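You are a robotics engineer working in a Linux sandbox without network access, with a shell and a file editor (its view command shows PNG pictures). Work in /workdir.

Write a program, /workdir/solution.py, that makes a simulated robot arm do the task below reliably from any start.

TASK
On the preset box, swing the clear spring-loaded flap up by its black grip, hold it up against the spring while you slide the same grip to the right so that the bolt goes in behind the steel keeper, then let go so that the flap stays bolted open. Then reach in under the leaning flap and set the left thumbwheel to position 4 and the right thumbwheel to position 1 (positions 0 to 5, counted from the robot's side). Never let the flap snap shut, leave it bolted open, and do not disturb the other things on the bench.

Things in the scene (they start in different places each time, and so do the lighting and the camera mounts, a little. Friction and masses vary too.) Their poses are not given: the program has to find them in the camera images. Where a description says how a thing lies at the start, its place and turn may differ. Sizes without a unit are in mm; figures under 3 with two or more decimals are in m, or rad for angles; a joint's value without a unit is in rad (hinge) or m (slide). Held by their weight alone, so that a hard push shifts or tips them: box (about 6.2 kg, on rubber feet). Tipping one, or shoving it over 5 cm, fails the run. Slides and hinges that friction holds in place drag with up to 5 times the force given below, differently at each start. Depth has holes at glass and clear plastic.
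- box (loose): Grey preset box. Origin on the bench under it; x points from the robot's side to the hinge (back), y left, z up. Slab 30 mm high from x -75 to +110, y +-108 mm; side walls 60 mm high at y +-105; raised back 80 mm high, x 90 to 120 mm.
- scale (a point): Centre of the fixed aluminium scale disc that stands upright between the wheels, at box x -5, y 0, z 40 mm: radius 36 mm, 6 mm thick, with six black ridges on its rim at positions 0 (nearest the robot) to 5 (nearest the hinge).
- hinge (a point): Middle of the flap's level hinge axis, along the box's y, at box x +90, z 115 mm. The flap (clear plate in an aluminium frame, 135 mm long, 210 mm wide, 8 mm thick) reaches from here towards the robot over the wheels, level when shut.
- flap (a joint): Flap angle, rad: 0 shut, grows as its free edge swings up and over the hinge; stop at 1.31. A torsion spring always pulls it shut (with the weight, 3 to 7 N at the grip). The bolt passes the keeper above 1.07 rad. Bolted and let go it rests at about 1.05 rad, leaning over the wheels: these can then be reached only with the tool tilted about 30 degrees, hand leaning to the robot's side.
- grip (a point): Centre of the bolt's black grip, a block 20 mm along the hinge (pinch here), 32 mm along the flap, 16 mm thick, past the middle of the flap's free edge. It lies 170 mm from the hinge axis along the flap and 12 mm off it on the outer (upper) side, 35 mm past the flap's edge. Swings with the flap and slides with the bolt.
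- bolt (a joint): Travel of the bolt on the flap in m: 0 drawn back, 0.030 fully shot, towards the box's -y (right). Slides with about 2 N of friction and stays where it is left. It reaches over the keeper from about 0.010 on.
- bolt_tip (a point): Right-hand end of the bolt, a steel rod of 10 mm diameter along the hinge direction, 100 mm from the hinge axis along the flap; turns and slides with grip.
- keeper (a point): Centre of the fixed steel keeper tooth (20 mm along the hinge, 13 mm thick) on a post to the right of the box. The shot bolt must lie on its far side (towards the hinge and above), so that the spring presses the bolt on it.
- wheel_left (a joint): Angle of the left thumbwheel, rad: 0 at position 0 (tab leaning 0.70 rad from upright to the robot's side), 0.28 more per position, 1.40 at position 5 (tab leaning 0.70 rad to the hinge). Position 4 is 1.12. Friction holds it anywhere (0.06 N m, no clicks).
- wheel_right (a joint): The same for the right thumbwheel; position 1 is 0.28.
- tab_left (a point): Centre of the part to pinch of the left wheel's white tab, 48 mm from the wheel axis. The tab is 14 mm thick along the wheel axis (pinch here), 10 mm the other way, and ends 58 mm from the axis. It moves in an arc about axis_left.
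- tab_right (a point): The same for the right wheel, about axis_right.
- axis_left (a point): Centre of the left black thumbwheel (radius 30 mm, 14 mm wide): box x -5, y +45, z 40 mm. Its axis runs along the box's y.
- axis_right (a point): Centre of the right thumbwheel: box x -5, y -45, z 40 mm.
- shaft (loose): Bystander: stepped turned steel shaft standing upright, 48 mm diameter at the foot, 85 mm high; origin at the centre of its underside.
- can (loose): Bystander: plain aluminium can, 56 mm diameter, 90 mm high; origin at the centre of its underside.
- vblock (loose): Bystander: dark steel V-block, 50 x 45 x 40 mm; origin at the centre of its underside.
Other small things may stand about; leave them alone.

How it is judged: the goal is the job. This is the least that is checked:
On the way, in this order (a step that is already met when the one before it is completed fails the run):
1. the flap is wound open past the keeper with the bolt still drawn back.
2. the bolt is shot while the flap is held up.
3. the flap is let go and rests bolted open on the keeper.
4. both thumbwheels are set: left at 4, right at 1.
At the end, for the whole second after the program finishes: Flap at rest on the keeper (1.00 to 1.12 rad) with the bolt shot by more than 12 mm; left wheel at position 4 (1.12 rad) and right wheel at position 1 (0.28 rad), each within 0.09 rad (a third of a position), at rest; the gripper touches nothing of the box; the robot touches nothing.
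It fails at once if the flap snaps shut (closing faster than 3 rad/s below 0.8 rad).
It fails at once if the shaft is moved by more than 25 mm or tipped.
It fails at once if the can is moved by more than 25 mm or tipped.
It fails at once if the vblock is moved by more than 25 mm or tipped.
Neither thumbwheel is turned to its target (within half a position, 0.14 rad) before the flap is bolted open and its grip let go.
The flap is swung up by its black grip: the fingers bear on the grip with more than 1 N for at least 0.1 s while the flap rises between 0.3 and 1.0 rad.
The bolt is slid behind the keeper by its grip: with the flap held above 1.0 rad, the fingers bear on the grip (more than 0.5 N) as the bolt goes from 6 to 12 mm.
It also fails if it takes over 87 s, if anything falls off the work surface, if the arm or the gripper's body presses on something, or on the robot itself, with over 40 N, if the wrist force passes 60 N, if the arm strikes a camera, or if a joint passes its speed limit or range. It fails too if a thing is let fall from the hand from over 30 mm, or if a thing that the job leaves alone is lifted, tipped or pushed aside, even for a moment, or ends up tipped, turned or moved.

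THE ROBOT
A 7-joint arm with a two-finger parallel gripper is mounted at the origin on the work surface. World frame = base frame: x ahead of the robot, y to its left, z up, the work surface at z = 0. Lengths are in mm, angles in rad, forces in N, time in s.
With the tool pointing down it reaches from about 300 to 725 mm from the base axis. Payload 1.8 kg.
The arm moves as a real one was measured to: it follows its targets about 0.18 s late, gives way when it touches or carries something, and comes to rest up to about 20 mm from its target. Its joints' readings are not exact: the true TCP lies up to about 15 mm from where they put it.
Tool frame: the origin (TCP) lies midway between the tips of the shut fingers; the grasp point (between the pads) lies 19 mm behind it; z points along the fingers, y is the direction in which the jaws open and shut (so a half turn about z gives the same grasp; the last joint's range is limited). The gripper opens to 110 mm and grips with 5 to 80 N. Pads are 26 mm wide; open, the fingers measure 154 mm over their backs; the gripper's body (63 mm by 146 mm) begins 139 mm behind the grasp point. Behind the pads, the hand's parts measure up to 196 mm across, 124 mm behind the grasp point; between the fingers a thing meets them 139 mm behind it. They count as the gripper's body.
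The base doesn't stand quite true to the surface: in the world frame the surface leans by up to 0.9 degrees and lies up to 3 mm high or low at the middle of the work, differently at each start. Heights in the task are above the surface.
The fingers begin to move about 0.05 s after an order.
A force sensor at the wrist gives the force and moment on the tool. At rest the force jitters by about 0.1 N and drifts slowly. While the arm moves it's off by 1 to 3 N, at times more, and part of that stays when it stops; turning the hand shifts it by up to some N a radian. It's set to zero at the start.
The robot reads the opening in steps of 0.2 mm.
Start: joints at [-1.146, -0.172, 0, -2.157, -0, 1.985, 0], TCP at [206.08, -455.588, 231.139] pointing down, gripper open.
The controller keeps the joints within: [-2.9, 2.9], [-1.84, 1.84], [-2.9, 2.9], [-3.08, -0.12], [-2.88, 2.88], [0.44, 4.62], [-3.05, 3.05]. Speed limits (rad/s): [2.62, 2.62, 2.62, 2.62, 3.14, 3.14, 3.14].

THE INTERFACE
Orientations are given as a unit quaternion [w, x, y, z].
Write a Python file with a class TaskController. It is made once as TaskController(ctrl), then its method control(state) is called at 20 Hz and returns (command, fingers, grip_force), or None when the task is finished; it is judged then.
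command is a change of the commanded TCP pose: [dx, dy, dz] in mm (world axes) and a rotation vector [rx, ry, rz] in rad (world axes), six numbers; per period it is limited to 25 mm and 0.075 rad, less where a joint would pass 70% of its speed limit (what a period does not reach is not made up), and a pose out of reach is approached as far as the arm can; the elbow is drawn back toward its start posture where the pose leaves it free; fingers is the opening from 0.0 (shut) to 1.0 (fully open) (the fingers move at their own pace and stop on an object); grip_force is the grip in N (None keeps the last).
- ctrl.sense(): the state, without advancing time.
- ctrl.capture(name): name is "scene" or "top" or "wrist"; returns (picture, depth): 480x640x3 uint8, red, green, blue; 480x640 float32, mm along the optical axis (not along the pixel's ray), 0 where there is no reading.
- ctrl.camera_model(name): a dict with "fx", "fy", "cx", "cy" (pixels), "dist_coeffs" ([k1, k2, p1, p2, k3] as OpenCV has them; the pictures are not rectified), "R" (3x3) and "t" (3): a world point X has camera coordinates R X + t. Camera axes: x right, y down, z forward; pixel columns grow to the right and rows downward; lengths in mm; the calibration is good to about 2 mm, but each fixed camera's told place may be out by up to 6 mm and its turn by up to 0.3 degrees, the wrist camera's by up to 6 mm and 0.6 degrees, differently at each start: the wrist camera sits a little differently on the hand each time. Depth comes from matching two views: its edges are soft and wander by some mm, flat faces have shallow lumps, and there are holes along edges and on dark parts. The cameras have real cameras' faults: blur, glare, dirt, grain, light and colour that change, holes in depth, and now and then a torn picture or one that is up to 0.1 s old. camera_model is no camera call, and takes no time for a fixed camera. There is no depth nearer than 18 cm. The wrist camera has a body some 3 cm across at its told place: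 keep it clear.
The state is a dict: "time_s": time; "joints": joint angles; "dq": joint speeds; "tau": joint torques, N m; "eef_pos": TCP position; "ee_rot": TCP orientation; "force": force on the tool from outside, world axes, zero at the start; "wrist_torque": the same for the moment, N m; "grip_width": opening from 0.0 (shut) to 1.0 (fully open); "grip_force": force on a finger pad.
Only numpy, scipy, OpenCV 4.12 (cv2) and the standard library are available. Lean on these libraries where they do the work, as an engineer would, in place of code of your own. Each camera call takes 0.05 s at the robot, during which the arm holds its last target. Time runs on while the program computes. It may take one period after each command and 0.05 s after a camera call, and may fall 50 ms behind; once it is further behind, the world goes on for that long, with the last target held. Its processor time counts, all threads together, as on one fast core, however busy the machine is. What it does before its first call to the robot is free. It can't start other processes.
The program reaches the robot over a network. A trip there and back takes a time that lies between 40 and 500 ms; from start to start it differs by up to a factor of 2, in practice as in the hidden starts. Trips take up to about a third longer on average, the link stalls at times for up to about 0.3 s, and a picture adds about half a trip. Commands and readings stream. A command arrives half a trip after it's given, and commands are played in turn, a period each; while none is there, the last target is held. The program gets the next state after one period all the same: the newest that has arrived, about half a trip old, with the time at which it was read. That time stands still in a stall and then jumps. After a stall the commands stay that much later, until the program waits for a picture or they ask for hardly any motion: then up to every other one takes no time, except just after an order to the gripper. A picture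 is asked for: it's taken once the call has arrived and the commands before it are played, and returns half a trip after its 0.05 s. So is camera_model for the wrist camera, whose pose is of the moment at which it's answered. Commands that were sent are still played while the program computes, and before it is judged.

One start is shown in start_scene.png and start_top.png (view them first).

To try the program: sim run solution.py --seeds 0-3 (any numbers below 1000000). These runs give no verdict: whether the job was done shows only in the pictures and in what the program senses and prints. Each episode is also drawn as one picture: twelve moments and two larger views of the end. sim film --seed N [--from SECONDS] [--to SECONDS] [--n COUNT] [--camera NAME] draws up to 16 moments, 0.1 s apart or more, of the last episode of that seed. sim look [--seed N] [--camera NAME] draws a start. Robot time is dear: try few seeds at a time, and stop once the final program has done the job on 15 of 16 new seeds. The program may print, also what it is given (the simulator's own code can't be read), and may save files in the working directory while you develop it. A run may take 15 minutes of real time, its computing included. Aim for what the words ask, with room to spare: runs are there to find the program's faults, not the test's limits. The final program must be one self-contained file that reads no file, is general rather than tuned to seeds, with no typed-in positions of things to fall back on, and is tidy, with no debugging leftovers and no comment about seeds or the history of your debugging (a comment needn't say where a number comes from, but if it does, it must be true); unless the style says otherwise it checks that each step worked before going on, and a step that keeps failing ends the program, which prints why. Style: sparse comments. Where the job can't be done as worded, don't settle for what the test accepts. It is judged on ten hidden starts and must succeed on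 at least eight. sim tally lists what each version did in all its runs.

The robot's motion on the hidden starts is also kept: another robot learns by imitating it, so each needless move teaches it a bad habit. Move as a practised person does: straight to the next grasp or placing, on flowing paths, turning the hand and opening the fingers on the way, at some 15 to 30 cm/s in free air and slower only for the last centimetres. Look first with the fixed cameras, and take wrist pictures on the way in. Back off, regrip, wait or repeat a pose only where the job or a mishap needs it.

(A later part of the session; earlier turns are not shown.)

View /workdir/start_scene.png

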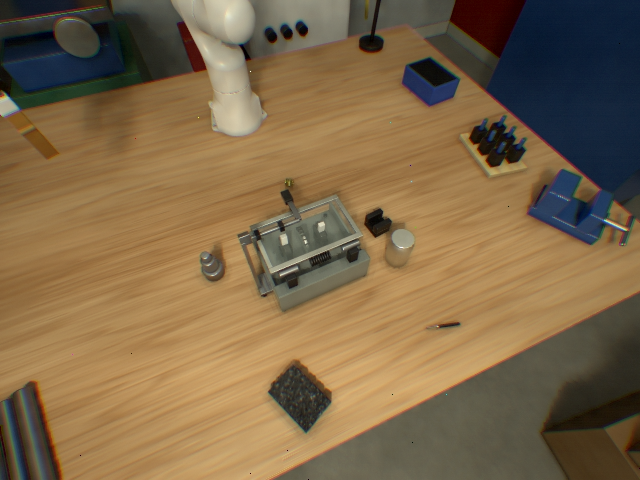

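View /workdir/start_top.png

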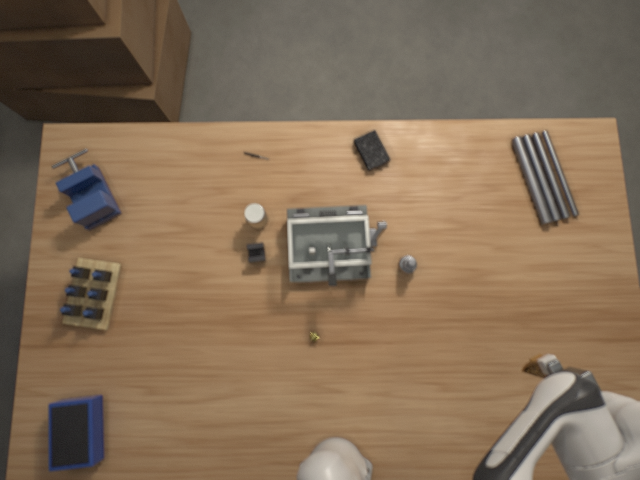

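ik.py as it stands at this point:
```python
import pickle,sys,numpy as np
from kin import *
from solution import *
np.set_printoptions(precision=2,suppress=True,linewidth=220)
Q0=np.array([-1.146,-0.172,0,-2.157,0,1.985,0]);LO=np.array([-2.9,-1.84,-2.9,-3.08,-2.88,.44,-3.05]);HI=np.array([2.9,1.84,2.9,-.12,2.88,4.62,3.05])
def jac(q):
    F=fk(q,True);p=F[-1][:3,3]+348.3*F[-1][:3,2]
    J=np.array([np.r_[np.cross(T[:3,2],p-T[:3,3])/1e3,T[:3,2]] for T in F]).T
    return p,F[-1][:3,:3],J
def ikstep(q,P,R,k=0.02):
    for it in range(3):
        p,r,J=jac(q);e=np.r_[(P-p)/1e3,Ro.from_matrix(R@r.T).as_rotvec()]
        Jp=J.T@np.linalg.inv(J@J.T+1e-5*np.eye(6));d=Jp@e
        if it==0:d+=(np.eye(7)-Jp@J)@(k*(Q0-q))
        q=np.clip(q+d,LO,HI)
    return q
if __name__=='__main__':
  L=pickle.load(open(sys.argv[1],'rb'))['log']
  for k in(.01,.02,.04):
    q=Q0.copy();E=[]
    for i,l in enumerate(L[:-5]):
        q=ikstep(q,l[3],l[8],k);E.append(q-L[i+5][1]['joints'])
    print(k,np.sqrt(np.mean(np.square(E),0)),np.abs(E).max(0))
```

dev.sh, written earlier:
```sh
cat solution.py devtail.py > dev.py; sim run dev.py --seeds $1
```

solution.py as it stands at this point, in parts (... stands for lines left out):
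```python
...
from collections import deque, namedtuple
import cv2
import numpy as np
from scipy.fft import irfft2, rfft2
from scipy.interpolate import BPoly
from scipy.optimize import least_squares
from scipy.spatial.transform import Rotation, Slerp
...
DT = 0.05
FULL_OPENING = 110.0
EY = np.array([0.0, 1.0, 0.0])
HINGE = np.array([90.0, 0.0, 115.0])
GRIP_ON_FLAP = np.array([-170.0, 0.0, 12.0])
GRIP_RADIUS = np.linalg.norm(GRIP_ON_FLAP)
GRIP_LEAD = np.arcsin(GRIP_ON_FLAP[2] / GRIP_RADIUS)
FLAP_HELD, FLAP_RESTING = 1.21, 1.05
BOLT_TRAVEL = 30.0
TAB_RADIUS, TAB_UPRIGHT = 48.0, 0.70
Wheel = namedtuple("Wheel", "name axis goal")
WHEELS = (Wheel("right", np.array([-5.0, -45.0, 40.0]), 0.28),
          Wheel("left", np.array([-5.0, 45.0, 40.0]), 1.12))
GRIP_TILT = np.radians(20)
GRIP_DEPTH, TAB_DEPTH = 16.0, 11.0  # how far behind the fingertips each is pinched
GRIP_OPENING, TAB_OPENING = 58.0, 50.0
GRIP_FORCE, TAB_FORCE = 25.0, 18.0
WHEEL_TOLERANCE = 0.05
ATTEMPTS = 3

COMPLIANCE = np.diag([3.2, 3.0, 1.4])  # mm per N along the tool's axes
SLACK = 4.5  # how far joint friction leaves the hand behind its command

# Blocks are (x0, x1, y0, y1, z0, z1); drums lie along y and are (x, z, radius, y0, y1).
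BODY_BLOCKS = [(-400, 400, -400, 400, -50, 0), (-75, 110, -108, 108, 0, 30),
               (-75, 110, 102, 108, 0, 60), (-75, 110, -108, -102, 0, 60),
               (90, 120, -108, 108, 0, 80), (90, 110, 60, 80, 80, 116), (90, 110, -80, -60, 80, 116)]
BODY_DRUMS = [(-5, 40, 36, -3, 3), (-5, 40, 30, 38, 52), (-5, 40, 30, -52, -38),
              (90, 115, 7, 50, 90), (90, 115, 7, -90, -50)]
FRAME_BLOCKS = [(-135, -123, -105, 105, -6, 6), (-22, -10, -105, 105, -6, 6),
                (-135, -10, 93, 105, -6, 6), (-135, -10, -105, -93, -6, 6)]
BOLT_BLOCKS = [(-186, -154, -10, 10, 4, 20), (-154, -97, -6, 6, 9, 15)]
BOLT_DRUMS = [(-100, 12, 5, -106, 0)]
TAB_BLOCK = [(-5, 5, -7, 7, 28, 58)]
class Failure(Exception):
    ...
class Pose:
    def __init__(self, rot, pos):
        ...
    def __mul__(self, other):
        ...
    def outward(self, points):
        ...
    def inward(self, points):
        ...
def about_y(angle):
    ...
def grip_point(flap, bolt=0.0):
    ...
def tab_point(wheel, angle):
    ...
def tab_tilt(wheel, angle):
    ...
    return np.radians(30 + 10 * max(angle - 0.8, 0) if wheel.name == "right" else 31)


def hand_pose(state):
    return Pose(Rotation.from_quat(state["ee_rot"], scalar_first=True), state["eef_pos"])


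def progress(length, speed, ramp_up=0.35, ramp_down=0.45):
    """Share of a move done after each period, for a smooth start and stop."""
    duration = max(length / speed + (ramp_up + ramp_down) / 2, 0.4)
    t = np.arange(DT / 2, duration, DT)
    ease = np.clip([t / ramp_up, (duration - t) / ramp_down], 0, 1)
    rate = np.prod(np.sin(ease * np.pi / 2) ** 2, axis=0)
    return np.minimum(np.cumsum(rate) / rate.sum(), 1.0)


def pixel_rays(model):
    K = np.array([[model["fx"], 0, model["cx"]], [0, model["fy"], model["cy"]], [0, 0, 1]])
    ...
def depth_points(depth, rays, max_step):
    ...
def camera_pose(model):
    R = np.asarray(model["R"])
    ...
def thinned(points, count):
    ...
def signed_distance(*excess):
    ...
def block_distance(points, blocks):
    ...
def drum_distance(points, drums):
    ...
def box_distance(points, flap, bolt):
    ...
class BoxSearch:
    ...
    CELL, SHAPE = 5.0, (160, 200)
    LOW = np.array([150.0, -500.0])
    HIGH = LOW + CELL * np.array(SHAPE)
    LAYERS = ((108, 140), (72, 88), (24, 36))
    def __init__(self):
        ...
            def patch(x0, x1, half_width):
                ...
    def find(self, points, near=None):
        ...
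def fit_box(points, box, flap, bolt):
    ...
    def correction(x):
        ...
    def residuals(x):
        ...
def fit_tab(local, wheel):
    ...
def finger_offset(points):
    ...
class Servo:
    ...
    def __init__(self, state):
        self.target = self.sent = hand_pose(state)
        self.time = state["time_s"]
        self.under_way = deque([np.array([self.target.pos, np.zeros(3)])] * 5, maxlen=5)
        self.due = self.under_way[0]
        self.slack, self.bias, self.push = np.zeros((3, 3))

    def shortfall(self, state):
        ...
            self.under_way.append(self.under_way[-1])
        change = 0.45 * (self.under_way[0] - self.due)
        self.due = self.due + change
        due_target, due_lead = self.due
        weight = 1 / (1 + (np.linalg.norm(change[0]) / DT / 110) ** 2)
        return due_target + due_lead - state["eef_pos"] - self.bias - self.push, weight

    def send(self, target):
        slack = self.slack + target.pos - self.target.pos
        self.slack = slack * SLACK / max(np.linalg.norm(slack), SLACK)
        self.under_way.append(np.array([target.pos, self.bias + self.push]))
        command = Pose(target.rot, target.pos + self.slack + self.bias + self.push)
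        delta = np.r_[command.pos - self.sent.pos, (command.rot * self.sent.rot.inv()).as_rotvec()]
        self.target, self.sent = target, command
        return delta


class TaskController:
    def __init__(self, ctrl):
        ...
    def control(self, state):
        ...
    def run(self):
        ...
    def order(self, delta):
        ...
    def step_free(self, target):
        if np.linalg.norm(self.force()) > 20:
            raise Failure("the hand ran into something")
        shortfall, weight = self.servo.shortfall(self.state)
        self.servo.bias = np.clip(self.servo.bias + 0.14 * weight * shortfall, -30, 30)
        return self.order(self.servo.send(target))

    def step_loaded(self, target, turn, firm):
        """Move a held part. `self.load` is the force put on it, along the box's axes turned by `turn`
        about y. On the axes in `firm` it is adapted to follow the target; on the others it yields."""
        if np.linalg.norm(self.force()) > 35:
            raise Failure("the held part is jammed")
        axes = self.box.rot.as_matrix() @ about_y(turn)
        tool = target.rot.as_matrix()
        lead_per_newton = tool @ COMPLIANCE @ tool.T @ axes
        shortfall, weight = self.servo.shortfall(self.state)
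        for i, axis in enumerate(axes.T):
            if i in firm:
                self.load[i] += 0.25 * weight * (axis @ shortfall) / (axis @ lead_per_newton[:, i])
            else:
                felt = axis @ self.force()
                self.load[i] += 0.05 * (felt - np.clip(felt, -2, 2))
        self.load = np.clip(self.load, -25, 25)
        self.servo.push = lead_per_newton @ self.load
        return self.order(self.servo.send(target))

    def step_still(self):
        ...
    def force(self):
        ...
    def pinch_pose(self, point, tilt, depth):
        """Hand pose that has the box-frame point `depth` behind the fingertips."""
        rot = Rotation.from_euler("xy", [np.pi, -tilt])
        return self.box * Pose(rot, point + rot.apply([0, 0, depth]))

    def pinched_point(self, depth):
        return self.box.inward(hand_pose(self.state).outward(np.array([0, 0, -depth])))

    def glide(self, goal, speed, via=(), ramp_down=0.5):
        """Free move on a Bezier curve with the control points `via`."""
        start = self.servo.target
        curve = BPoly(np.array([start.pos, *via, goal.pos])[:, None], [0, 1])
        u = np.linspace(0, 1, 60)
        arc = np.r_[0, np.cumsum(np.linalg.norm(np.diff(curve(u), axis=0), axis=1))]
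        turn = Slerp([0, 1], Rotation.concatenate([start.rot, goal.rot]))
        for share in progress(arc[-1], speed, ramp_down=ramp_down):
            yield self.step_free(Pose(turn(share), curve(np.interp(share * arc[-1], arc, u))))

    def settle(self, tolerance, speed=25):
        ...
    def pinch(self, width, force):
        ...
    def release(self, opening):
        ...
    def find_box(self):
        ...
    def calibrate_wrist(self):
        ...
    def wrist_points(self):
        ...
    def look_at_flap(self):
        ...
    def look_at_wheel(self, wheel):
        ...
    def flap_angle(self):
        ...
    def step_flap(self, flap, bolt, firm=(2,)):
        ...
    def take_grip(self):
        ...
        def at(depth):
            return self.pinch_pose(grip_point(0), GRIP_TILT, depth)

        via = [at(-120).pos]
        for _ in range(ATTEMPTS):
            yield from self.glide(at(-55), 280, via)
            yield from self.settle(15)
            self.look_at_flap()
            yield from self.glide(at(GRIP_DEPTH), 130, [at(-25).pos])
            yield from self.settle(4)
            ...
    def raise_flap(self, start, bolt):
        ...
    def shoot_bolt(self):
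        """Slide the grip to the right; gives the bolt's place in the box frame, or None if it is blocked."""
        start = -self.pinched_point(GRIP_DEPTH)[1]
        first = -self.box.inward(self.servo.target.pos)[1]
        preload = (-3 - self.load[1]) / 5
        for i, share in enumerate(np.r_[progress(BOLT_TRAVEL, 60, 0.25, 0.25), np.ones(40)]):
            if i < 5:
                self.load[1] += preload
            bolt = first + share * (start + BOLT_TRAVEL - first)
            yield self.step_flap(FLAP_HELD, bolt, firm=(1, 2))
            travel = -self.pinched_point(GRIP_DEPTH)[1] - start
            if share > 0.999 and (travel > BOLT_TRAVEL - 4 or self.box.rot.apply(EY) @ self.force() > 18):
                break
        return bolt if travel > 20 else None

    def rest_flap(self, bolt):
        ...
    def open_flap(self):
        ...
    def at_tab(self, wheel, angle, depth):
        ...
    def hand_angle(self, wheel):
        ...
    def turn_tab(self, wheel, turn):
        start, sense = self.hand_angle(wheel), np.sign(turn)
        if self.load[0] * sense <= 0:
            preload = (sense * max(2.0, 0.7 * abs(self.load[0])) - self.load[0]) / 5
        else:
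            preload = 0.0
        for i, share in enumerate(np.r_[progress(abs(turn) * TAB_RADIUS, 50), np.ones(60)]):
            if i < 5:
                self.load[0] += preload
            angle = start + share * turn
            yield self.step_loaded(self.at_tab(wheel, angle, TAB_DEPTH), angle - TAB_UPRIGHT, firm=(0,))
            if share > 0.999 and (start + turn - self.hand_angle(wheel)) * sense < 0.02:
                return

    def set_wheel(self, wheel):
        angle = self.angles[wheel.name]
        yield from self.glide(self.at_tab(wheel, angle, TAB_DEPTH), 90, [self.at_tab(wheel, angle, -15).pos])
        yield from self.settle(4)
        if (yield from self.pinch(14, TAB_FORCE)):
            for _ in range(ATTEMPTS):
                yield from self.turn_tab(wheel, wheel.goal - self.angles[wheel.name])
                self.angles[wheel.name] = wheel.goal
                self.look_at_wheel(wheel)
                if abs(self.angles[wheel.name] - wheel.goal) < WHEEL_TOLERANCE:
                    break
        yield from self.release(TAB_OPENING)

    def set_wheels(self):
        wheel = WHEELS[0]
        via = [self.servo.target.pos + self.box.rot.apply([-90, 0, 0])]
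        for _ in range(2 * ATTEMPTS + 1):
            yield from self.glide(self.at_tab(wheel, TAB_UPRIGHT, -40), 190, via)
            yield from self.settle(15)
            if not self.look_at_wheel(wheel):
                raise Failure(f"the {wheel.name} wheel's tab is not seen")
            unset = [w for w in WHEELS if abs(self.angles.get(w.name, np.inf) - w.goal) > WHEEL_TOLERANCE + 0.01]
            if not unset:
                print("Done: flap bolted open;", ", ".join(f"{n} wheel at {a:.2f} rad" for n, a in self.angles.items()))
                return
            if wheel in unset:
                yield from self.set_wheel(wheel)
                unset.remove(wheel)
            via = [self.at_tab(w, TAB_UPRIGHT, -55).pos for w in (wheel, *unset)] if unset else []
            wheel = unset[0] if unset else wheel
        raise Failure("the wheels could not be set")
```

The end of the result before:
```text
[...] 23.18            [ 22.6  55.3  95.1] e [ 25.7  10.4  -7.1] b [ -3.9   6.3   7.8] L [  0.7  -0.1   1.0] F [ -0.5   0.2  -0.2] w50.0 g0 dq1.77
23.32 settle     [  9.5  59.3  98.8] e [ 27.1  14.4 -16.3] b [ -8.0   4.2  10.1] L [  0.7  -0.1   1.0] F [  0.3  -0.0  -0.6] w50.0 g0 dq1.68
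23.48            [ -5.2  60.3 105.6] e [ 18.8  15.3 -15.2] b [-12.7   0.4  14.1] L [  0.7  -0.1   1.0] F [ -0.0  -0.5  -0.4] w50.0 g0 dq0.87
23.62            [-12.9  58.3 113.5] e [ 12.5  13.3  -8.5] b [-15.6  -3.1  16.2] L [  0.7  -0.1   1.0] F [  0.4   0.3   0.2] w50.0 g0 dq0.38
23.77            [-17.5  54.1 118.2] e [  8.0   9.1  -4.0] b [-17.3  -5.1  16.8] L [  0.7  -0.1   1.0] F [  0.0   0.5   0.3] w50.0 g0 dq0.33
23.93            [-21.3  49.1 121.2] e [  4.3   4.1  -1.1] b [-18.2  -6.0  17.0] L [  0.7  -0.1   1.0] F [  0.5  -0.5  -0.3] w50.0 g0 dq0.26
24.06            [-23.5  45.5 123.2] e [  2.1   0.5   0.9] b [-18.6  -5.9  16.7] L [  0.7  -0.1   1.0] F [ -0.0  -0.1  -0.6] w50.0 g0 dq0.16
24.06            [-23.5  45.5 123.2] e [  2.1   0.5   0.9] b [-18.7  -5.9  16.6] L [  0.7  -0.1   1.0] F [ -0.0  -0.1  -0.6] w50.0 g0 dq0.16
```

```bash
cd /workdir; cat > ik3.py <<'E'
from ik import *
def step(q,P,R,k,lam,w):
    for it in range(3):
        p,r,J=jac(q);W=np.r_[1,1,1,w,w,w];J=J*W[:,None];e=np.r_[(P-p)/1e3,Ro.from_matrix(R@r.T).as_rotvec()]*W
        Jp=J.T@np.linalg.inv(J@J.T+lam*np.eye(6));d=Jp@e
        if it==0:d+=(np.eye(7)-np.linalg.pinv(J)@J)@(k*(Q0-q))
        q=np.clip(q+d,LO,HI)
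    return q
if __name__=='__main__':
 for f in sys.argv[1:]:
  L=pickle.load(open(f,'rb'))['log']
  for k in(0,.003,.006,.01,.02):
    q=Q0.copy();E=[]
    for i,l in enumerate(L[:-5]):
        q=step(q,l[3],l[8],k,1e-5,1);E.append(q-L[i+5][1]['joints'])
    E=np.array(E);print(k,[np.round(np.sqrt(np.mean(E[a:a+60]**2)),2) for a in range(0,len(E),60)])
 for l in L[::10]:print('%.1f'%l[1]['time_s'],l[1]['joints'])
E
OMP_NUM_THREADS=1 python3 ik3.py d/run_52* | sed 's/np.float64//g'
```

```text
0 [(0.08), (0.2), (0.3), (0.32), (0.35), (0.37), (0.42), (0.76), (1.02), (1.09), (1.14), (0.98)]
0.003 [(0.08), (0.18), (0.27), (0.29), (0.3), (0.3), (0.32), (0.67), (0.93), (1.0), (1.05), (0.88)]
0.006 [(0.07), (0.17), (0.25), (0.27), (0.27), (0.25), (0.27), (0.63), (0.9), (0.98), (1.04), (0.87)]
0.01 [(0.07), (0.15), (0.24), (0.26), (0.26), (0.22), (0.23), (0.62), (0.9), (0.98), (1.04), (0.87)]
0.02 [(0.06), (0.13), (0.23), (0.26), (0.23), (0.17), (0.2), (0.61), (0.91), (0.99), (1.05), (0.87)]
0 [(0.08), (0.2), (0.29), (0.34), (0.37), (0.38), (0.39), (0.41)]
0.003 [(0.08), (0.18), (0.27), (0.3), (0.29), (0.28), (0.29), (0.3)]
0.006 [(0.07), (0.17), (0.25), (0.27), (0.25), (0.22), (0.24), (0.27)]
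0.01 [(0.07), (0.16), (0.24), (0.26), (0.22), (0.18), (0.21), (0.25)]
0.02 [(0.06), (0.13), (0.22), (0.24), (0.17), (0.14), (0.2), (0.25)]
0.0 [-1.15 -0.17  0.   -2.16 -0.    1.99  0.  ]
0.9 [-1.12 -0.21  0.01 -2.2   0.    1.99 -0.  ]
1.4 [-0.97 -0.51  0.09 -2.48  0.08  2.03 -0.04]
1.9 [-0.73 -0.78  0.19 -2.69  0.19  2.08 -0.04]
2.4 [-0.45 -0.85  0.32 -2.78  0.27  2.23  0.02]
2.9 [-0.31 -0.74  0.41 -2.83  0.28  2.46  0.06]
3.6 [-0.29 -0.71  0.38 -2.83  0.26  2.48  0.06]
4.1 [-0.29 -0.55  0.38 -2.87  0.22  2.69  0.1 ]
4.6 [-0.29 -0.46  0.38 -2.87  0.19  2.77  0.13]
5.1 [-0.29 -0.46  0.37 -2.87  0.17  2.77  0.15]
5.6 [-0.27 -0.47  0.35 -2.85  0.14  2.74  0.16]
6.1 [-0.25 -0.51  0.28 -2.71  0.1   2.52  0.16]
6.6 [-0.25 -0.43  0.23 -2.49  0.04  2.38  0.17]
7.1 [-0.25 -0.29  0.2  -2.28 -0.01  2.31  0.17]
7.6 [-0.21 -0.27  0.16 -2.26 -0.01  2.3   0.17]
8.1 [-0.19 -0.27  0.11 -2.26 -0.01  2.3   0.15]
8.6 [-0.19 -0.27  0.08 -2.26 -0.01  2.3   0.13]
9.1 [-0.18 -0.34  0.08 -2.35 -0.01  2.33  0.13]
9.6 [-0.17 -0.39  0.08 -2.43 -0.01  2.41  0.13]
10.1 [-0.17 -0.39  0.08 -2.42 -0.01  2.41  0.13]
10.6 [-0.15 -0.54  0.08 -2.65 -0.02  2.52  0.15]
11.1 [-0.19 -0.47  0.1  -2.93 -0.08  2.97  0.19]
11.8 [-0.23 -0.4   0.13 -2.93 -0.1   3.06  0.21]
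12.3 [-0.32 -0.32  0.21 -2.9  -0.15  3.12  0.26]
12.8 [-0.61 -0.16  0.48 -2.84 -0.24  3.21  0.34]
13.3 [-0.62 -0.16  0.49 -2.83 -0.24  3.21  0.34]
13.8 [-0.52 -0.16  0.39 -2.85 -0.24  3.23  0.34]
14.3 [-0.53 -0.18  0.4  -2.89 -0.24  3.28  0.34]
14.8 [-0.57 -0.19  0.44 -2.92 -0.23  3.32  0.34]
15.3 [-0.59 -0.19  0.46 -2.93 -0.23  3.34  0.34]
16.0 [-0.59 -0.19  0.46 -2.94 -0.23  3.34  0.34]
16.5 [-0.59 -0.19  0.46 -2.94 -0.23  3.35  0.34]
17.2 [-0.54 -0.2   0.41 -2.93 -0.23  3.31  0.34]
17.7 [-0.42 -0.2   0.3  -2.9  -0.23  3.23  0.34]
18.2 [-0.24 -0.39  0.28 -2.9  -0.19  3.05  0.43]
18.7 [-0.3  -0.38  0.44 -2.88 -0.21  3.04  0.56]
19.5 [-0.34 -0.36  0.46 -2.86 -0.25  3.05  0.59]
20.0 [-0.8  -0.26  0.87 -2.82 -0.45  3.17  0.77]
20.5 [-0.92 -0.24  1.   -2.79 -0.47  3.19  0.8 ]
21.0 [-0.92 -0.24  1.   -2.79 -0.47  3.19  0.8 ]
21.5 [-1.14 -0.22  1.19 -2.73 -0.51  3.18  0.82]
22.1 [-1.36 -0.19  1.39 -2.69 -0.53  3.18  0.83]
22.7 [-1.34 -0.19  1.38 -2.69 -0.53  3.18  0.83]
23.2 [-0.9  -0.19  0.97 -2.72 -0.42  3.15  0.75]
23.7 [-0.41 -0.31  0.54 -2.82 -0.23  3.07  0.61]
24.1 [-0.33 -0.35  0.45 -2.85 -0.22  3.06  0.58]
```

```bash
cd /workdir; cat > ik4.py <<'E'
from ik3 import *
L=pickle.load(open('d/run_527_-014.pkl','rb'))['log']
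Q=np.array([l[1]['joints'] for l in L]);q=Q0.copy()
for i in range(0,len(L)-5):
    q=step(q,L[i][3],L[i][8],.01,1e-5,1)
    if i%12==0:
        J=jac(Q[i+2])[2];U,S,V=np.linalg.svd(J);n=V[-1]*np.sign(V[-1][0])
        print('%.1f'%L[i][1]['time_s'],'n',n,'n.dq %.4f n.(Q0-q) %.2f |dq| %.3f smin %.3f'%(n@(Q[i+4]-Q[i])/4,n@(Q0-Q[i]),np.linalg.norm(Q[i+4]-Q[i])/4,S[-1]),q)
E
OMP_NUM_THREADS=1 python3 ik4.py
```

```text
0.0 n [ 0.72 -0.   -0.68 -0.   -0.13  0.    0.1 ] n.dq 0.0000 n.(Q0-q) 0.00 |dq| 0.000 smin 0.198 [-1.15 -0.17  0.   -2.16  0.    1.99  0.  ]
1.0 n [ 0.71  0.01 -0.65 -0.   -0.22  0.01  0.18] n.dq 0.0023 n.(Q0-q) -0.01 |dq| 0.046 smin 0.208 [-1.02 -0.52  0.08 -2.49  0.09  2.05 -0.07]
1.6 n [ 0.63  0.05 -0.54 -0.01 -0.42  0.06  0.36] n.dq 0.0049 n.(Q0-q) -0.02 |dq| 0.043 smin 0.212 [-0.76 -0.83  0.23 -2.72  0.24  2.1  -0.08]
2.2 n [ 0.55  0.12 -0.49 -0.03 -0.52  0.11  0.41] n.dq 0.0101 n.(Q0-q) -0.01 |dq| 0.039 smin 0.189 [-0.48 -0.86  0.46 -2.79  0.39  2.27 -0.02]
2.8 n [ 0.47  0.13 -0.5  -0.03 -0.57  0.1   0.41] n.dq 0.0027 n.(Q0-q) -0.03 |dq| 0.014 smin 0.173 [-0.42 -0.74  0.53 -2.82  0.43  2.46 -0.04]
3.6 n [ 0.47  0.11 -0.51 -0.03 -0.58  0.08  0.41] n.dq 0.0057 n.(Q0-q) -0.08 |dq| 0.016 smin 0.173 [-0.44 -0.65  0.55 -2.83  0.42  2.57 -0.03]
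4.2 n [ 0.43  0.07 -0.54 -0.02 -0.59  0.05  0.41] n.dq 0.0041 n.(Q0-q) -0.11 |dq| 0.014 smin 0.156 [-0.47 -0.5   0.61 -2.85  0.41  2.75  0.  ]
4.8 n [ 0.43  0.07 -0.54 -0.02 -0.59  0.04  0.41] n.dq 0.0025 n.(Q0-q) -0.13 |dq| 0.003 smin 0.154 [-0.46 -0.5   0.59 -2.84  0.39  2.74  0.01]
5.4 n [ 0.43  0.07 -0.54 -0.02 -0.59  0.03  0.41] n.dq 0.0049 n.(Q0-q) -0.17 |dq| 0.009 smin 0.156 [-0.45 -0.55  0.56 -2.8   0.37  2.65  0.02]
6.0 n [ 0.55  0.07 -0.57 -0.01 -0.49  0.03  0.36] n.dq 0.0055 n.(Q0-q) -0.32 |dq| 0.027 smin 0.193 [-0.51 -0.54  0.51 -2.57  0.28  2.43  0.03]
6.6 n [ 0.65  0.06 -0.61 -0.   -0.37  0.01  0.27] n.dq 0.0052 n.(Q0-q) -0.46 |dq| 0.031 smin 0.208 [-0.62 -0.33  0.55 -2.27  0.16  2.34  0.08]
7.2 n [ 0.69  0.03 -0.65  0.   -0.25 -0.    0.18] n.dq 0.0049 n.(Q0-q) -0.53 |dq| 0.005 smin 0.200 [-0.64 -0.28  0.55 -2.21  0.13  2.33  0.08]
7.8 n [ 0.7   0.02 -0.65  0.   -0.25 -0.    0.18] n.dq 0.0032 n.(Q0-q) -0.60 |dq| 0.007 smin 0.203 [-0.65 -0.29  0.49 -2.23  0.15  2.33 -0.01]
8.4 n [ 0.7   0.02 -0.65  0.   -0.25 -0.    0.18] n.dq 0.0013 n.(Q0-q) -0.63 |dq| 0.002 smin 0.204 [-0.64 -0.32  0.47 -2.27  0.17  2.33 -0.04]
9.0 n [ 0.68  0.02 -0.63  0.   -0.31 -0.    0.23] n.dq 0.0004 n.(Q0-q) -0.63 |dq| 0.013 smin 0.210 [-0.6  -0.43  0.46 -2.4   0.23  2.36 -0.05]
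9.6 n [ 0.65  0.02 -0.61  0.   -0.37 -0.    0.27] n.dq 0.0001 n.(Q0-q) -0.62 |dq| 0.001 smin 0.214 [-0.6  -0.42  0.48 -2.39  0.22  2.36 -0.02]
10.2 n [ 0.64  0.02 -0.6   0.   -0.38 -0.    0.28] n.dq 0.0010 n.(Q0-q) -0.62 |dq| 0.022 smin 0.215 [-0.51 -0.63  0.43 -2.63  0.31  2.45 -0.08]
10.8 n [ 0.39  0.02 -0.5   0.01 -0.64 -0.01  0.44] n.dq 0.0042 n.(Q0-q) -0.42 |dq| 0.056 smin 0.173 [-0.42 -0.46  0.45 -2.9   0.42  2.98 -0.14]
11.4 n [ 0.22  0.02 -0.4   0.01 -0.72 -0.01  0.51] n.dq -0.0000 n.(Q0-q) -0.30 |dq| 0.002 smin 0.124 [-0.42 -0.4   0.45 -2.9   0.4   3.05 -0.12]
12.2 n [ 0.19  0.02 -0.37  0.02 -0.74 -0.01  0.54] n.dq 0.0016 n.(Q0-q) -0.28 |dq| 0.047 smin 0.091 [-0.57 -0.2   0.57 -2.83  0.29  3.18 -0.05]
12.8 n [ 0.07  0.02 -0.25  0.04 -0.76 -0.01  0.59] n.dq -0.0003 n.(Q0-q) -0.26 |dq| 0.004 smin 0.035 [-0.69 -0.15  0.68 -2.82  0.22  3.22  0.01]
13.4 n [ 0.08  0.02 -0.26  0.04 -0.76 -0.01  0.59] n.dq 0.0055 n.(Q0-q) -0.26 |dq| 0.023 smin 0.035 [-0.52 -0.2   0.53 -2.87  0.25  3.22 -0.01]
14.0 n [ 0.13 -0.    0.06 -0.04  0.78  0.01 -0.6 ] n.dq 0.0001 n.(Q0-q) 0.25 |dq| 0.007 smin 0.038 [-0.45 -0.21  0.47 -2.94  0.24  3.27  0.01]
14.6 n [ 0.3   0.01 -0.11 -0.03  0.75 -0.   -0.58] n.dq -0.0006 n.(Q0-q) 0.22 |dq| 0.006 smin 0.038 [-0.44 -0.2   0.46 -2.98  0.22  3.31  0.03]
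15.2 n [ 0.36  0.02 -0.16 -0.03  0.72 -0.   -0.57] n.dq -0.0002 n.(Q0-q) 0.22 |dq| 0.002 smin 0.040 [-0.44 -0.2   0.45 -2.99  0.19  3.33  0.05]
16.0 n [ 0.37  0.02 -0.18 -0.03  0.72 -0.01 -0.56] n.dq 0.0000 n.(Q0-q) 0.21 |dq| 0.000 smin 0.040 [-0.42 -0.2   0.42 -3.    0.15  3.33  0.07]
16.6 n [ 0.39  0.02 -0.2  -0.03  0.71 -0.01 -0.55] n.dq 0.0000 n.(Q0-q) 0.21 |dq| 0.001 smin 0.040 [-0.43 -0.2   0.43 -3.    0.13  3.33  0.09]
17.4 n [ 0.08 -0.01  0.13 -0.03  0.79  0.01 -0.6 ] n.dq -0.0001 n.(Q0-q) 0.25 |dq| 0.004 smin 0.044 [-0.45 -0.21  0.43 -2.89  0.12  3.22  0.09]
18.0 n [ 0.24  0.03 -0.41  0.02 -0.72 -0.02  0.51] n.dq 0.0030 n.(Q0-q) -0.39 |dq| 0.037 smin 0.099 [-0.37 -0.43  0.55 -2.88  0.16  3.01  0.26]
18.6 n [ 0.25  0.05 -0.41  0.03 -0.71 -0.03  0.51] n.dq 0.0008 n.(Q0-q) -0.40 |dq| 0.005 smin 0.089 [-0.46 -0.38  0.67 -2.85  0.12  3.05  0.34]
19.5 n [ 0.24  0.06 -0.4   0.04 -0.71 -0.04  0.52] n.dq 0.0044 n.(Q0-q) -0.42 |dq| 0.051 smin 0.075 [-0.66 -0.29  0.84 -2.83  0.03  3.14  0.4 ]
20.1 n [ 0.05  0.05 -0.21  0.07 -0.77 -0.04  0.6 ] n.dq -0.0013 n.(Q0-q) -0.55 |dq| 0.016 smin 0.037 [-0.97 -0.24  1.14 -2.8  -0.04  3.2   0.48]
20.7 n [ 0.05  0.06 -0.21  0.07 -0.77 -0.04  0.6 ] n.dq 0.0000 n.(Q0-q) -0.54 |dq| 0.000 smin 0.037 [-0.97 -0.24  1.14 -2.78 -0.04  3.19  0.47]
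21.3 n [ 0.05  0.07 -0.2   0.07 -0.77 -0.05  0.6 ] n.dq 0.0029 n.(Q0-q) -0.53 |dq| 0.059 smin 0.036 [-1.28 -0.2   1.4  -2.7  -0.11  3.17  0.5 ]
22.1 n [ 0.04 -0.08  0.1  -0.08  0.77  0.05 -0.61] n.dq -0.0000 n.(Q0-q) 0.68 |dq| 0.000 smin 0.033 [-1.33 -0.2   1.45 -2.7  -0.11  3.19  0.5 ]
22.7 n [ 0.03 -0.08  0.11 -0.08  0.77  0.05 -0.61] n.dq 0.0014 n.(Q0-q) 0.67 |dq| 0.006 smin 0.033 [-0.98 -0.22  1.13 -2.74 -0.03  3.16  0.44]
23.3 n [ 0.27  0.07 -0.41  0.04 -0.69 -0.03  0.52] n.dq 0.0108 n.(Q0-q) -0.31 |dq| 0.088 smin 0.050 [-0.41 -0.43  0.65 -2.87  0.19  3.01  0.29]
23.9 n [ 0.26  0.05 -0.42  0.03 -0.7  -0.03  0.51] n.dq 0.0025 n.(Q0-q) -0.40 |dq| 0.010 smin 0.082 [-0.34 -0.49  0.58 -2.9   0.22  2.98  0.26]
```

```bash
cd /workdir; cat > ik5.py <<'E'
from ik3 import *
for f in sys.argv[1:]:
  L=pickle.load(open(f,'rb'))['log']
  for k in([0,0,.01,0,0,0,0],[0,0,.02,0,0,0,0],[0,0,.03,0,0,0,0],[0,0,.05,0,0,0,0],[0,0,.025,0,.025,0,0],[0,.025,.025,.025,0,0,0]):
    q=Q0.copy();E=[]
    for i,l in enumerate(L[:-5]):
        q=step(q,l[3],l[8],np.array(k),1e-5,1);E.append(q-L[i+5][1]['joints'])
    E=np.array(E);print(k,np.array([np.sqrt(np.mean(E[a:a+60]**2)) for a in range(0,len(E),60)]))
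E
OMP_NUM_THREADS=1 python3 ik5.py d/run_52*
```

```text
[0, 0, 0.01, 0, 0, 0, 0] [0.07 0.13 0.17 0.15 0.13 0.11 0.12 0.47 0.69 0.77 0.81 0.58]
[0, 0, 0.02, 0, 0, 0, 0] [0.05 0.07 0.08 0.06 0.04 0.03 0.06 0.15 0.05 0.05 0.03 0.03]
[0, 0, 0.03, 0, 0, 0, 0] [0.05 0.03 0.03 0.03 0.05 0.08 0.14 0.24 0.12 0.07 0.06 0.04]
[0, 0, 0.05, 0, 0, 0, 0] [0.04 0.07 0.06 0.04 0.08 0.15 0.21 0.31 0.17 0.08 0.07 0.05]
[0, 0, 0.025, 0, 0.025, 0, 0] [0.04 0.04 0.03 0.03 0.04 0.04 0.05 0.46 0.77 0.89 0.95 0.77]
[0, 0.025, 0.025, 0.025, 0, 0, 0] [0.04 0.03 0.04 0.03 0.05 0.09 0.15 0.24 0.12 0.06 0.06 0.04]
[0, 0, 0.01, 0, 0, 0, 0] [0.07 0.13 0.16 0.16 0.15 0.15 0.13 0.18]
[0, 0, 0.02, 0, 0, 0, 0] [0.05 0.07 0.08 0.06 0.04 0.04 0.1  0.19]
[0, 0, 0.03, 0, 0, 0, 0] [0.05 0.03 0.03 0.04 0.05 0.06 0.34 0.29]
[0, 0, 0.05, 0, 0, 0, 0] [0.04 0.07 0.05 0.07 0.13 0.12 0.52 0.42]
[0, 0, 0.025, 0, 0.025, 0, 0] [0.04 0.04 0.03 0.04 0.05 0.08 0.08 0.17]
[0, 0.025, 0.025, 0.025, 0, 0, 0] [0.04 0.03 0.04 0.04 0.05 0.07 0.36 0.3 ]
```

```bash
cd /workdir; cat > ik6.py <<'E'
from ik3 import *
K=np.array([0,0,.023,0,0,0,0])
def run(bx,by,yaw,aR,aL,cap,s0,tl=30):
    B=Pose(Ro.from_euler('z',np.radians(yaw)),[bx,by,0])
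    tilt=lambda w,a:tl+1 if w else tl+10*max(0,a-.8)
    def pp(pt,t,d):
        r=Ro.from_euler('xy',[np.pi,-np.radians(t)]);return B*Pose(r,pt+r.apply([0,0,d]))
    R_,L_=WHEELS
    W=[(pp(grip_point(0),20,-55),50),(pp(grip_point(0),20,16),40),(pp(grip_point(.6),20,16),18),(pp(grip_point(1.2),20,16),18),(pp(grip_point(1.05,30),20,16),60),(pp(np.array([-50,-40,220]),25,0),12),
    (pp(tab_point(R_,.7),tilt(0,.7),-40),15),(pp(tab_point(R_,aR),tilt(0,aR),11),20),(pp(tab_point(R_,.28),tilt(0,.28),11),30),(pp(tab_point(R_,.7),tilt(0,.7),-30),10),(pp(tab_point(L_,.7),tilt(1,.7),-40),15),(pp(tab_point(L_,aL),tilt(1,aL),11),20),(pp(tab_point(L_,1.12),tilt(1,1.12),11),30),(pp(tab_point(L_,.7),tilt(1,.7),-40),20)]
    q=Q0.copy();p,r,_=jac(q);cur=Pose(Ro.from_matrix(r),p);out=[];off=np.zeros(3);mo=0;last=cur
    for g,n in W:
        sl=Slerp([0,1],Ro.concatenate([cur.rot,g.rot]));m=0
        for i in range(1,n+1):
            t=Pose(sl(i/n),cur.pos+(g.pos-cur.pos)*i/n)
            xi=np.r_[(t.pos-last.pos)/1e3,(t.rot*last.rot.inv()).as_rotvec()];last=t
            U,S,V=np.linalg.svd(jac(q)[2]);u=U[:,5];w=np.clip(1-(S[5]/s0)**2,0,1)
            off=off*(1-.05*(1-w)**2)-w*(u@xi)*u[3:]/(u[3:]@u[3:]);off*=min(1,cap/(np.linalg.norm(off)+1e-9));mo=max(mo,np.linalg.norm(off))
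            qn=step(q,t.pos,(Ro.from_rotvec(off)*t.rot).as_matrix(),K,1e-5,1);m+=abs(qn-q).max();q=qn
        cur=g;out.append(m)
    return np.r_[out[6:],np.degrees(mo)]
for b in [(525,-15,-13),(586,-48,-16),(546,24,-12),(534,-88,12),(546,52,32),(522,116,14),(498,112,-12),(590,-4,-30),(546,-152,-4),(495,0,0),(530,12,16),(538,4,-17)]:
    print(b,run(*b,1.0,.4,0,.1).round(1),run(*b,1.0,.4,.06,.12).round(1),run(*b,1.0,.4,0,.12,35).round(1)[:-1])
E
OMP_NUM_THREADS=1 python3 ik6.py
```

```text
(525, -15, -13) [0.5 0.8 0.4 0.3 0.3 0.6 0.4 1.  0. ] [0.5 0.3 0.1 0.2 0.2 0.4 0.4 0.8 3.4] [0.7 0.8 0.4 0.3 0.5 0.6 0.3 0.9]
(586, -48, -16) [0.5 1.  0.2 0.6 0.4 0.5 0.1 0.4 0. ] [0.5 0.3 0.1 0.1 0.2 0.4 0.1 0.2 3.4] [0.9 1.4 0.4 0.9 0.3 0.6 0.3 0.9]
(546, 24, -12) [0.5 1.1 0.5 0.6 0.3 0.7 0.2 0.6 0. ] [0.5 0.8 0.1 0.5 0.2 0.3 0.2 0.3 3.4] [0.7 1.1 0.4 0.6 0.4 0.6 0.3 0.8]
(534, -88, 12) [0.5 0.5 0.1 0.3 0.2 0.4 0.1 0.4 0. ] [0.5 0.3 0.1 0.1 0.2 0.2 0.1 0.3 2.8] [0.8 0.5 0.1 0.3 0.2 0.5 0.1 0.5]
(546, 52, 32) [0.5 0.4 0.1 0.2 0.2 0.3 0.1 0.3 0. ] [0.5 0.3 0.1 0.2 0.2 0.2 0.1 0.3 2. ] [0.7 0.4 0.1 0.2 0.2 0.4 0.1 0.4]
(522, 116, 14) [0.5 1.3 0.7 0.7 0.4 0.2 0.9 1.  0. ] [0.5 0.3 0.1 0.1 0.3 0.2 0.1 0.3 3.4] [0.8 1.4 0.6 0.6 0.7 0.3 0.1 0.4]
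(498, 112, -12) [0.5 0.7 0.3 0.4 0.3 0.5 0.2 0.4 0. ] [0.5 0.5 0.1 0.3 0.2 0.3 0.2 0.3 3.4] [0.6 0.7 0.3 0.4 0.3 0.5 0.2 0.8]
(590, -4, -30) [0.5 0.5 0.1 0.3 0.2 0.2 0.1 0.2 0. ] [0.5 0.3 0.1 0.1 0.2 0.2 0.1 0.2 3.4] [0.8 0.5 0.1 0.3 0.2 0.2 0.1 0.2]
(546, -152, -4) [0.5 0.6 0.1 0.4 0.3 0.6 0.1 0.6 0. ] [0.5 0.3 0.1 0.1 0.2 0.2 0.1 0.3 3.4] [0.9 0.7 0.1 0.4 0.2 0.7 0.1 0.6]
(495, 0, 0) [0.5 0.6 0.3 0.3 0.4 0.2 0.2 0.4 0. ] [0.5 0.3 0.1 0.2 0.4 0.2 0.1 0.3 2.6] [0.7 0.6 0.3 0.3 0.5 0.3 0.1 0.4]
(530, 12, 16) [0.5 0.7 0.1 0.4 0.3 0.6 0.1 0.6 0. ] [0.5 0.4 0.1 0.1 0.2 0.2 0.1 0.3 3.4] [0.8 0.8 0.2 0.5 0.2 0.8 0.1 0.7]
(538, 4, -17) [0.5 1.  0.4 0.6 0.3 0.6 0.2 0.5 0. ] [0.5 0.7 0.1 0.4 0.2 0.3 0.2 0.3 3.4] [0.7 0.9 0.3 0.5 0.3 0.5 0.3 0.8]
```

```bash
cd /workdir; python3 - <<'E'
s=open('solution.py').read()
def rep(a,b):
    global s
    assert s.count(a)==1,(s.count(a),a);s=s.replace(a,b)
rep("COMPLIANCE =","""# The arm's modified Denavit-Hartenberg rows (a, d, alpha), and the TCP's place along its last axis.
LINKS = [(0, 333, 0), (0, 0, -np.pi / 2), (0, 316, np.pi / 2), (82.5, 0, np.pi / 2),
         (-82.5, 384, -np.pi / 2), (0, 0, np.pi / 2), (88, 0, np.pi / 2)]
TOOL_LENGTH = 348.3
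COMPLIANCE =""")
rep("def progress(",'''def jacobian(joints):
    """TCP twist (m, rad) per joint motion."""
    rot, pos, axes, origins = np.eye(3), np.zeros(3), [], []
    for (a, d, alpha), q in zip(LINKS, joints):
        c, s, ca, sa = np.cos(q), np.sin(q), np.cos(alpha), np.sin(alpha)
        pos = pos + rot @ [a, -d * sa, d * ca]
        rot = rot @ [[c, -s, 0], [s * ca, c * ca, -sa], [s * sa, c * sa, ca]]
        axes.append(rot[:, 2])
        origins.append(pos)
    return np.c_[np.cross(axes, pos + TOOL_LENGTH * rot[:, 2] - origins) / 1000, axes].T


def twist(start, end):
    return np.r_[(end.pos - start.pos) / 1000, (end.rot * start.rot.inv()).as_rotvec()]


def progress(''')
rep("""self.slack, self.bias, self.push = np.zeros((3, 3))
""","""self.slack, self.bias, self.push, self.give = np.zeros((4, 3))
        self.joint_speed = 0.0
""")
rep("""    def send(self, target):
""",'''    def spare_joints(self, state, move):
        """Near a singular posture, let the hand turn by a few degrees rather than whip the joints round."""
        J = jacobian(state["joints"])
        ahead = J.T @ np.linalg.solve(J @ J.T + 0.005 * np.eye(6), twist(hand_pose(state), self.target))
        U, S, Vt = np.linalg.svd(jacobian(state["joints"] + ahead), full_matrices=False)
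        weak = U[:, 5]
        closeness = max(1 - (S[5] / 0.12) ** 2, 0)
        give = (1 - 0.05 * (1 - closeness) ** 2) * self.give - closeness * (weak @ move) * weak[3:]
        give *= MAX_GIVE / max(np.linalg.norm(give), MAX_GIVE)
        self.joint_speed = np.abs((move + np.r_[0, 0, 0, give - self.give]) @ U / S @ Vt).max() / DT
        self.give = give

    def send(self, state, target):
        self.spare_joints(state, twist(self.target, target))
''')
rep("""        command = Pose(target.rot, target.pos + self.slack + self.bias + self.push)
        delta = np.r_[command.pos - self.sent.pos, (command.rot * self.sent.rot.inv()).as_rotvec()]
""","""        command = Pose(Rotation.from_rotvec(self.give) * target.rot,
                       target.pos + self.slack + self.bias + self.push)
        delta = twist(self.sent, command) * [1000, 1000, 1000, 1, 1, 1]
""")
s=s.replace("self.servo.send(","self.servo.send(self.state, ")
rep("behind its command\n","behind its command\nMAX_GIVE = 0.055\nMAX_JOINT_SPEED = 1.0\n")
rep("""        for share in progress(arc[-1], speed, ramp_down=ramp_down):
            yield self.step_free(Pose(turn(share), curve(np.interp(share * arc[-1], arc, u))))
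""","""        shares = np.r_[0, progress(arc[-1], speed, ramp_down=0.5)]
        tick, pace = 0.0, 1.0
        while tick < len(shares) - 1:
            tick += pace
            share = np.interp(tick, np.arange(len(shares)), shares)
            yield self.step_free(Pose(turn(share), curve(np.interp(share * arc[-1], arc, u))))
            pace = np.clip(pace * np.sqrt(MAX_JOINT_SPEED / max(self.servo.joint_speed, 0.7)), 0.3, 1)
""")
rep(", via=(), ramp_down=0.5):",", via=()):")
rep("""            yield from self.settle(4)
            if (yield from self.pinch(20""","""            yield from self.settle(6, 40)
            if (yield from self.pinch(20""")
rep("yield from self.settle(4)","yield from self.settle(5, 40)")
rep("""        first = -self.box.inward(self.servo.target.pos)[1]
        preload = (-3 - self.load[1]) / 5
""","")
rep("""                self.load[1] += preload
            bolt = first + share * (start + BOLT_TRAVEL - first)
            yield self.step_flap(FLAP_HELD, bolt, firm=(1, 2))
""","""                self.load[1] -= 0.6
            bolt = start + share * BOLT_TRAVEL
            yield self.step_flap(FLAP_HELD, bolt, firm=(1, 2) if i > 6 else (2,))
""")
a=s.index("        for i, share in enumerate(np.r_[progress(abs(turn)");b=s.index("    def set_wheel(self")
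s=s[:a]+"""        turns = abs(turn) * progress(abs(turn) * TAB_RADIUS, 50)
        creep = abs(turn) + np.minimum(np.arange(1, 60) * 0.01, 0.1)
        done = deque([0.0] * 3, maxlen=3)
        for i, turned in enumerate(np.r_[turns, creep]):
            if i < 5:
                self.load[0] += preload
            angle = start + sense * turned
            yield self.step_loaded(self.at_tab(wheel, angle, TAB_DEPTH), angle - TAB_UPRIGHT, firm=(0,))
            done.append(sense * (self.hand_angle(wheel) - start))
            coasting = 1.5 * (done[-1] - done[0])
            if i >= len(turns) - 1 and done[-1] + coasting > abs(turn) - 0.01:
                break
        for _ in range(8):
            if done[-1] - done[0] < 0.025:
                return
            yield self.step_still()
            done.append(sense * (self.hand_angle(wheel) - start))

"""+s[b:]
rep("""                self.angles[wheel.name] = wheel.goal
                self.look_at_wheel(wheel)
                if abs(self.angles[wheel.name] - wheel.goal) < WHEEL_TOLERANCE:
""","""                del self.angles[wheel.name]
                if not self.look_at_wheel(wheel) or abs(self.angles[wheel.name] - wheel.goal) < WHEEL_TOLERANCE:
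""")
rep("[-90, 0, 0]","[-100, 0, 15]")
open('solution.py','w').write(s)
E
cat > clr.py <<'E'
import pickle,sys,glob,numpy as np
from solution import *
def g(*r): return np.stack(np.meshgrid(*[np.linspace(a,b,n) for a,b,n in r]),-1).reshape(-1,3)
BODY=g((-32,32,5),(-73,73,21),(-230,-158,10))
for f in sys.argv[1:]:
    r=pickle.load(open(f,'rb'));m={};err={};dq=0
    for ph,st,tg,sent,ex,F,R,p,TR,ld in r['log']:
        B=Pose(Rotation.from_matrix(R),p);H=hand_pose(st);w=st['grip_width']*55;dq=max(dq,abs(st['dq']).max())
        if ph.split('/')[0] in('take_grip',): fl,bo=0,0
        elif ph.split('/')[0] in('glide','settle','set_wheel'): fl,bo=1.05,28
        else: continue
        f0=g((-13,13,5),(0,1,2),(-60,0,16));f0[:,1]=w+f0[:,1]*(1-f0[:,2]*.45);FI=np.vstack([f0,f0*[1,-1,1]])
        for n,P,rad in(('cam',r['mount'][1][None],15),('body',BODY,0),('fing',FI,0)):
            if n=='fing' and (w<22 or 'pinch' in ph or 'release' in ph):continue
            d=box_distance(B.inward(H.outward(P)),fl,bo).min()-rad
            if d<m.get(n,(999,))[0]:m[n]=(round(float(d),1),round(st['time_s'],1))
        if ph.startswith('set_wheel/glide'):err['y']=max(err.get('y',0),round(float(abs((st['eef_pos']-ex)@R)[1]),1))
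    print(f,m,err,'dq %.2f'%dq,'q4 %.2f'%min(l[1]['joints'][3] for l in r['log']))
E
mkdir -p d/old; mv d/run* d/old; bash dev.sh 0-2; python3 clr.py d/run*
```

```text
seed 0: ran (26.06 s, 0.76 s of it while the program computed)
  peaks (forces smoothed over 0.04 s; joint_speed as a share of its limit): {'wrist_N': 12.4, 'joint_speed': 0.57}
  printed:
      fit d [0.3 1.9 0.2] rot [-0.  -0.7 -0.9] share 0.90  76ms
      fit d [-2.3 -0.6 -0.8] rot [0.2 0.3 0.4] share 0.79  76ms right 0.775 left 0.51
      fit d [-2.8  1.4 -1.6] rot [0.2 0.2 0.3] share 0.73  80ms right None left None
      fit d [-2.3  5.7 -1.3] rot [0.  0.3 0.4] share 0.85  76ms right 0.275 left None
      fit d [3.8 0.8 0.9] rot [ 0.  -0.2 -0.3] share 0.88  88ms right 0.285 left 0.46
      fit d [-2.6 -1.4 -3.1] rot [ 0.3  0.1 -0.1] share 0.94  76ms right 0.285 left 1.245
      fit d [0.5 0.  1.1] rot [-0.1  0.1  0.2] share 0.96  71ms right 0.29 left 1.03
      fit d [-0.2 -0.4 -1.1] rot [-0.1 -0.1 -0. ] share 0.94  76ms right 0.29 left 1.15
      fit d [1.6 1.5 3.1] rot [-0.  -0.2 -0. ] share 0.87  72ms right 0.29 left 1.165
    Done: flap bolted open; right wheel at 0.29 rad, left wheel at 1.16 rad
    d/run_527_-014.pkl yaw -12 glide@0.0 settle@2.7 glide@3.0 settle@4.2 pinch@4.4 raise_flap@4.6 shoot_bolt@6.4 rest_flap@7.4 release@8.4 glide@8.9 settle@10.2 glide@10.6 settle@11.8 pinch@12.0 turn_tab@12.3 release@14.4 glide@15.2 settle@16.4 glide@16.7 settle@17.9 pinch@18.1 turn_tab@18.4 release@21.6 glide@22.4 settle@23.8
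seed 1: ran (23.01 s, 0.67 s of it while the program computed)
  peaks (forces smoothed over 0.04 s; joint_speed as a share of its limit): {'wrist_N': 9.95, 'joint_speed': 0.27}
  printed:
      fit d [-0.9 -2.9  0.2] rot [-0.8  0.9 -0. ] share 0.89  76ms
      fit d [-0.6  0.2 -0.5] rot [-0.1  0.5  0.1] share 0.87  76ms right 0.74 left 0.17
      fit d [-0.7  1.4 -0.9] rot [0.1 0.1 0.1] share 0.90  71ms right 0.295 left None
      fit d [ 2.8 -0.8  2.8] rot [ 0.1 -0.5 -0.2] share 0.86  72ms right 0.285 left 0.175
      fit d [1.7 1.4 0.5] rot [-0.  -0.   0.3] share 0.95  80ms right 0.295 left 1.145
      fit d [-0.7  0.8 -0.9] rot [-0.   0.1 -0. ] share 0.88  76ms right 0.285 left 1.135
    Done: flap bolted open; right wheel at 0.28 rad, left wheel at 1.13 rad
    d/run_553_+033.pkl yaw 33 glide@0.0 settle@2.7 glide@3.0 settle@4.2 pinch@4.4 raise_flap@4.6 shoot_bolt@6.4 rest_flap@7.3 release@8.3 glide@8.8 settle@10.2 glide@10.4 settle@11.6 pinch@11.7 turn_tab@12.0 release@13.8 glide@14.5 settle@15.5 glide@15.8 settle@17.0 pinch@17.3 turn_tab@17.6 release@19.3 glide@20.0 settle@20.8
seed 2: ran (25.92 s, 0.66 s of it while the program computed)
  peaks (forces smoothed over 0.04 s; joint_speed as a share of its limit): {'wrist_N': 10.76, 'joint_speed': 0.32}
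  printed:
      fit d [ 2.6 -0.2  0.6] rot [ 0.1 -1.3  0.2] share 0.90  80ms
      fit d [-7.4  2.1 -5.1] rot [0.2 0.9 0.1] share 0.90  76ms right 0.825 left 0.58
      fit d [-2.   0.3 -0.8] rot [0.1 0.2 0.1] share 0.90  76ms right 0.305 left 0.55
      fit d [ 4.7 -0.5  2.4] rot [ 0.1 -0.5 -0.2] share 0.87  78ms right 0.305 left 0.58
      fit d [-1.7 -0.4 -0.9] rot [-0.   0.3  0.1] share 0.94  76ms right 0.3 left 1.265
      fit d [-0.3  0.6  0.2] rot [ 0.1 -0.2  0.1] share 0.92  76ms right 0.295 left 1.11
      fit d [ 1.2 -0.5  0.6] rot [-0.1  0.1 -0.2] share 0.86  70ms right 0.305 left 1.105
    Done: flap bolted open; right wheel at 0.30 rad, left wheel at 1.10 rad
    d/run_585_-004.pkl yaw -30 glide@0.0 settle@3.0 glide@3.3 settle@4.5 pinch@4.7 raise_flap@4.9 shoot_bolt@6.7 rest_flap@7.7 release@8.6 glide@9.2 settle@10.6 glide@11.6 settle@12.9 pinch@13.1 turn_tab@13.3 release@15.2 glide@15.9 settle@17.1 glide@17.4 settle@18.7 pinch@18.9 turn_tab@19.2 release@22.4 glide@23.0 settle@23.8
seed 0 drawn, picture: /workdir/pics/film_17_0.png
seed 1 drawn, picture: /workdir/pics/film_17_1.png
seed 2 drawn, picture: /workdir/pics/film_17_2.png
3 run
d/run_527_-014.pkl {'cam': (30.2, 12.2), 'body': (35.2, 20.3), 'fing': (7.7, 17.9)} {'y': 10.0} dq 1.49 q4 -2.95
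d/run_553_+033.pkl {'cam': (32.6, 11.9), 'body': (42.8, 19.2), 'fing': (-0.6, 9.3)} {'y': 5.4} dq 0.81 q4 -2.75
d/run_585_-004.pkl {'cam': (30.0, 13.2), 'body': (40.4, 21.2), 'fing': (6.4, 9.2)} {'y': 9.2} dq 1.00 q4 -2.69
```

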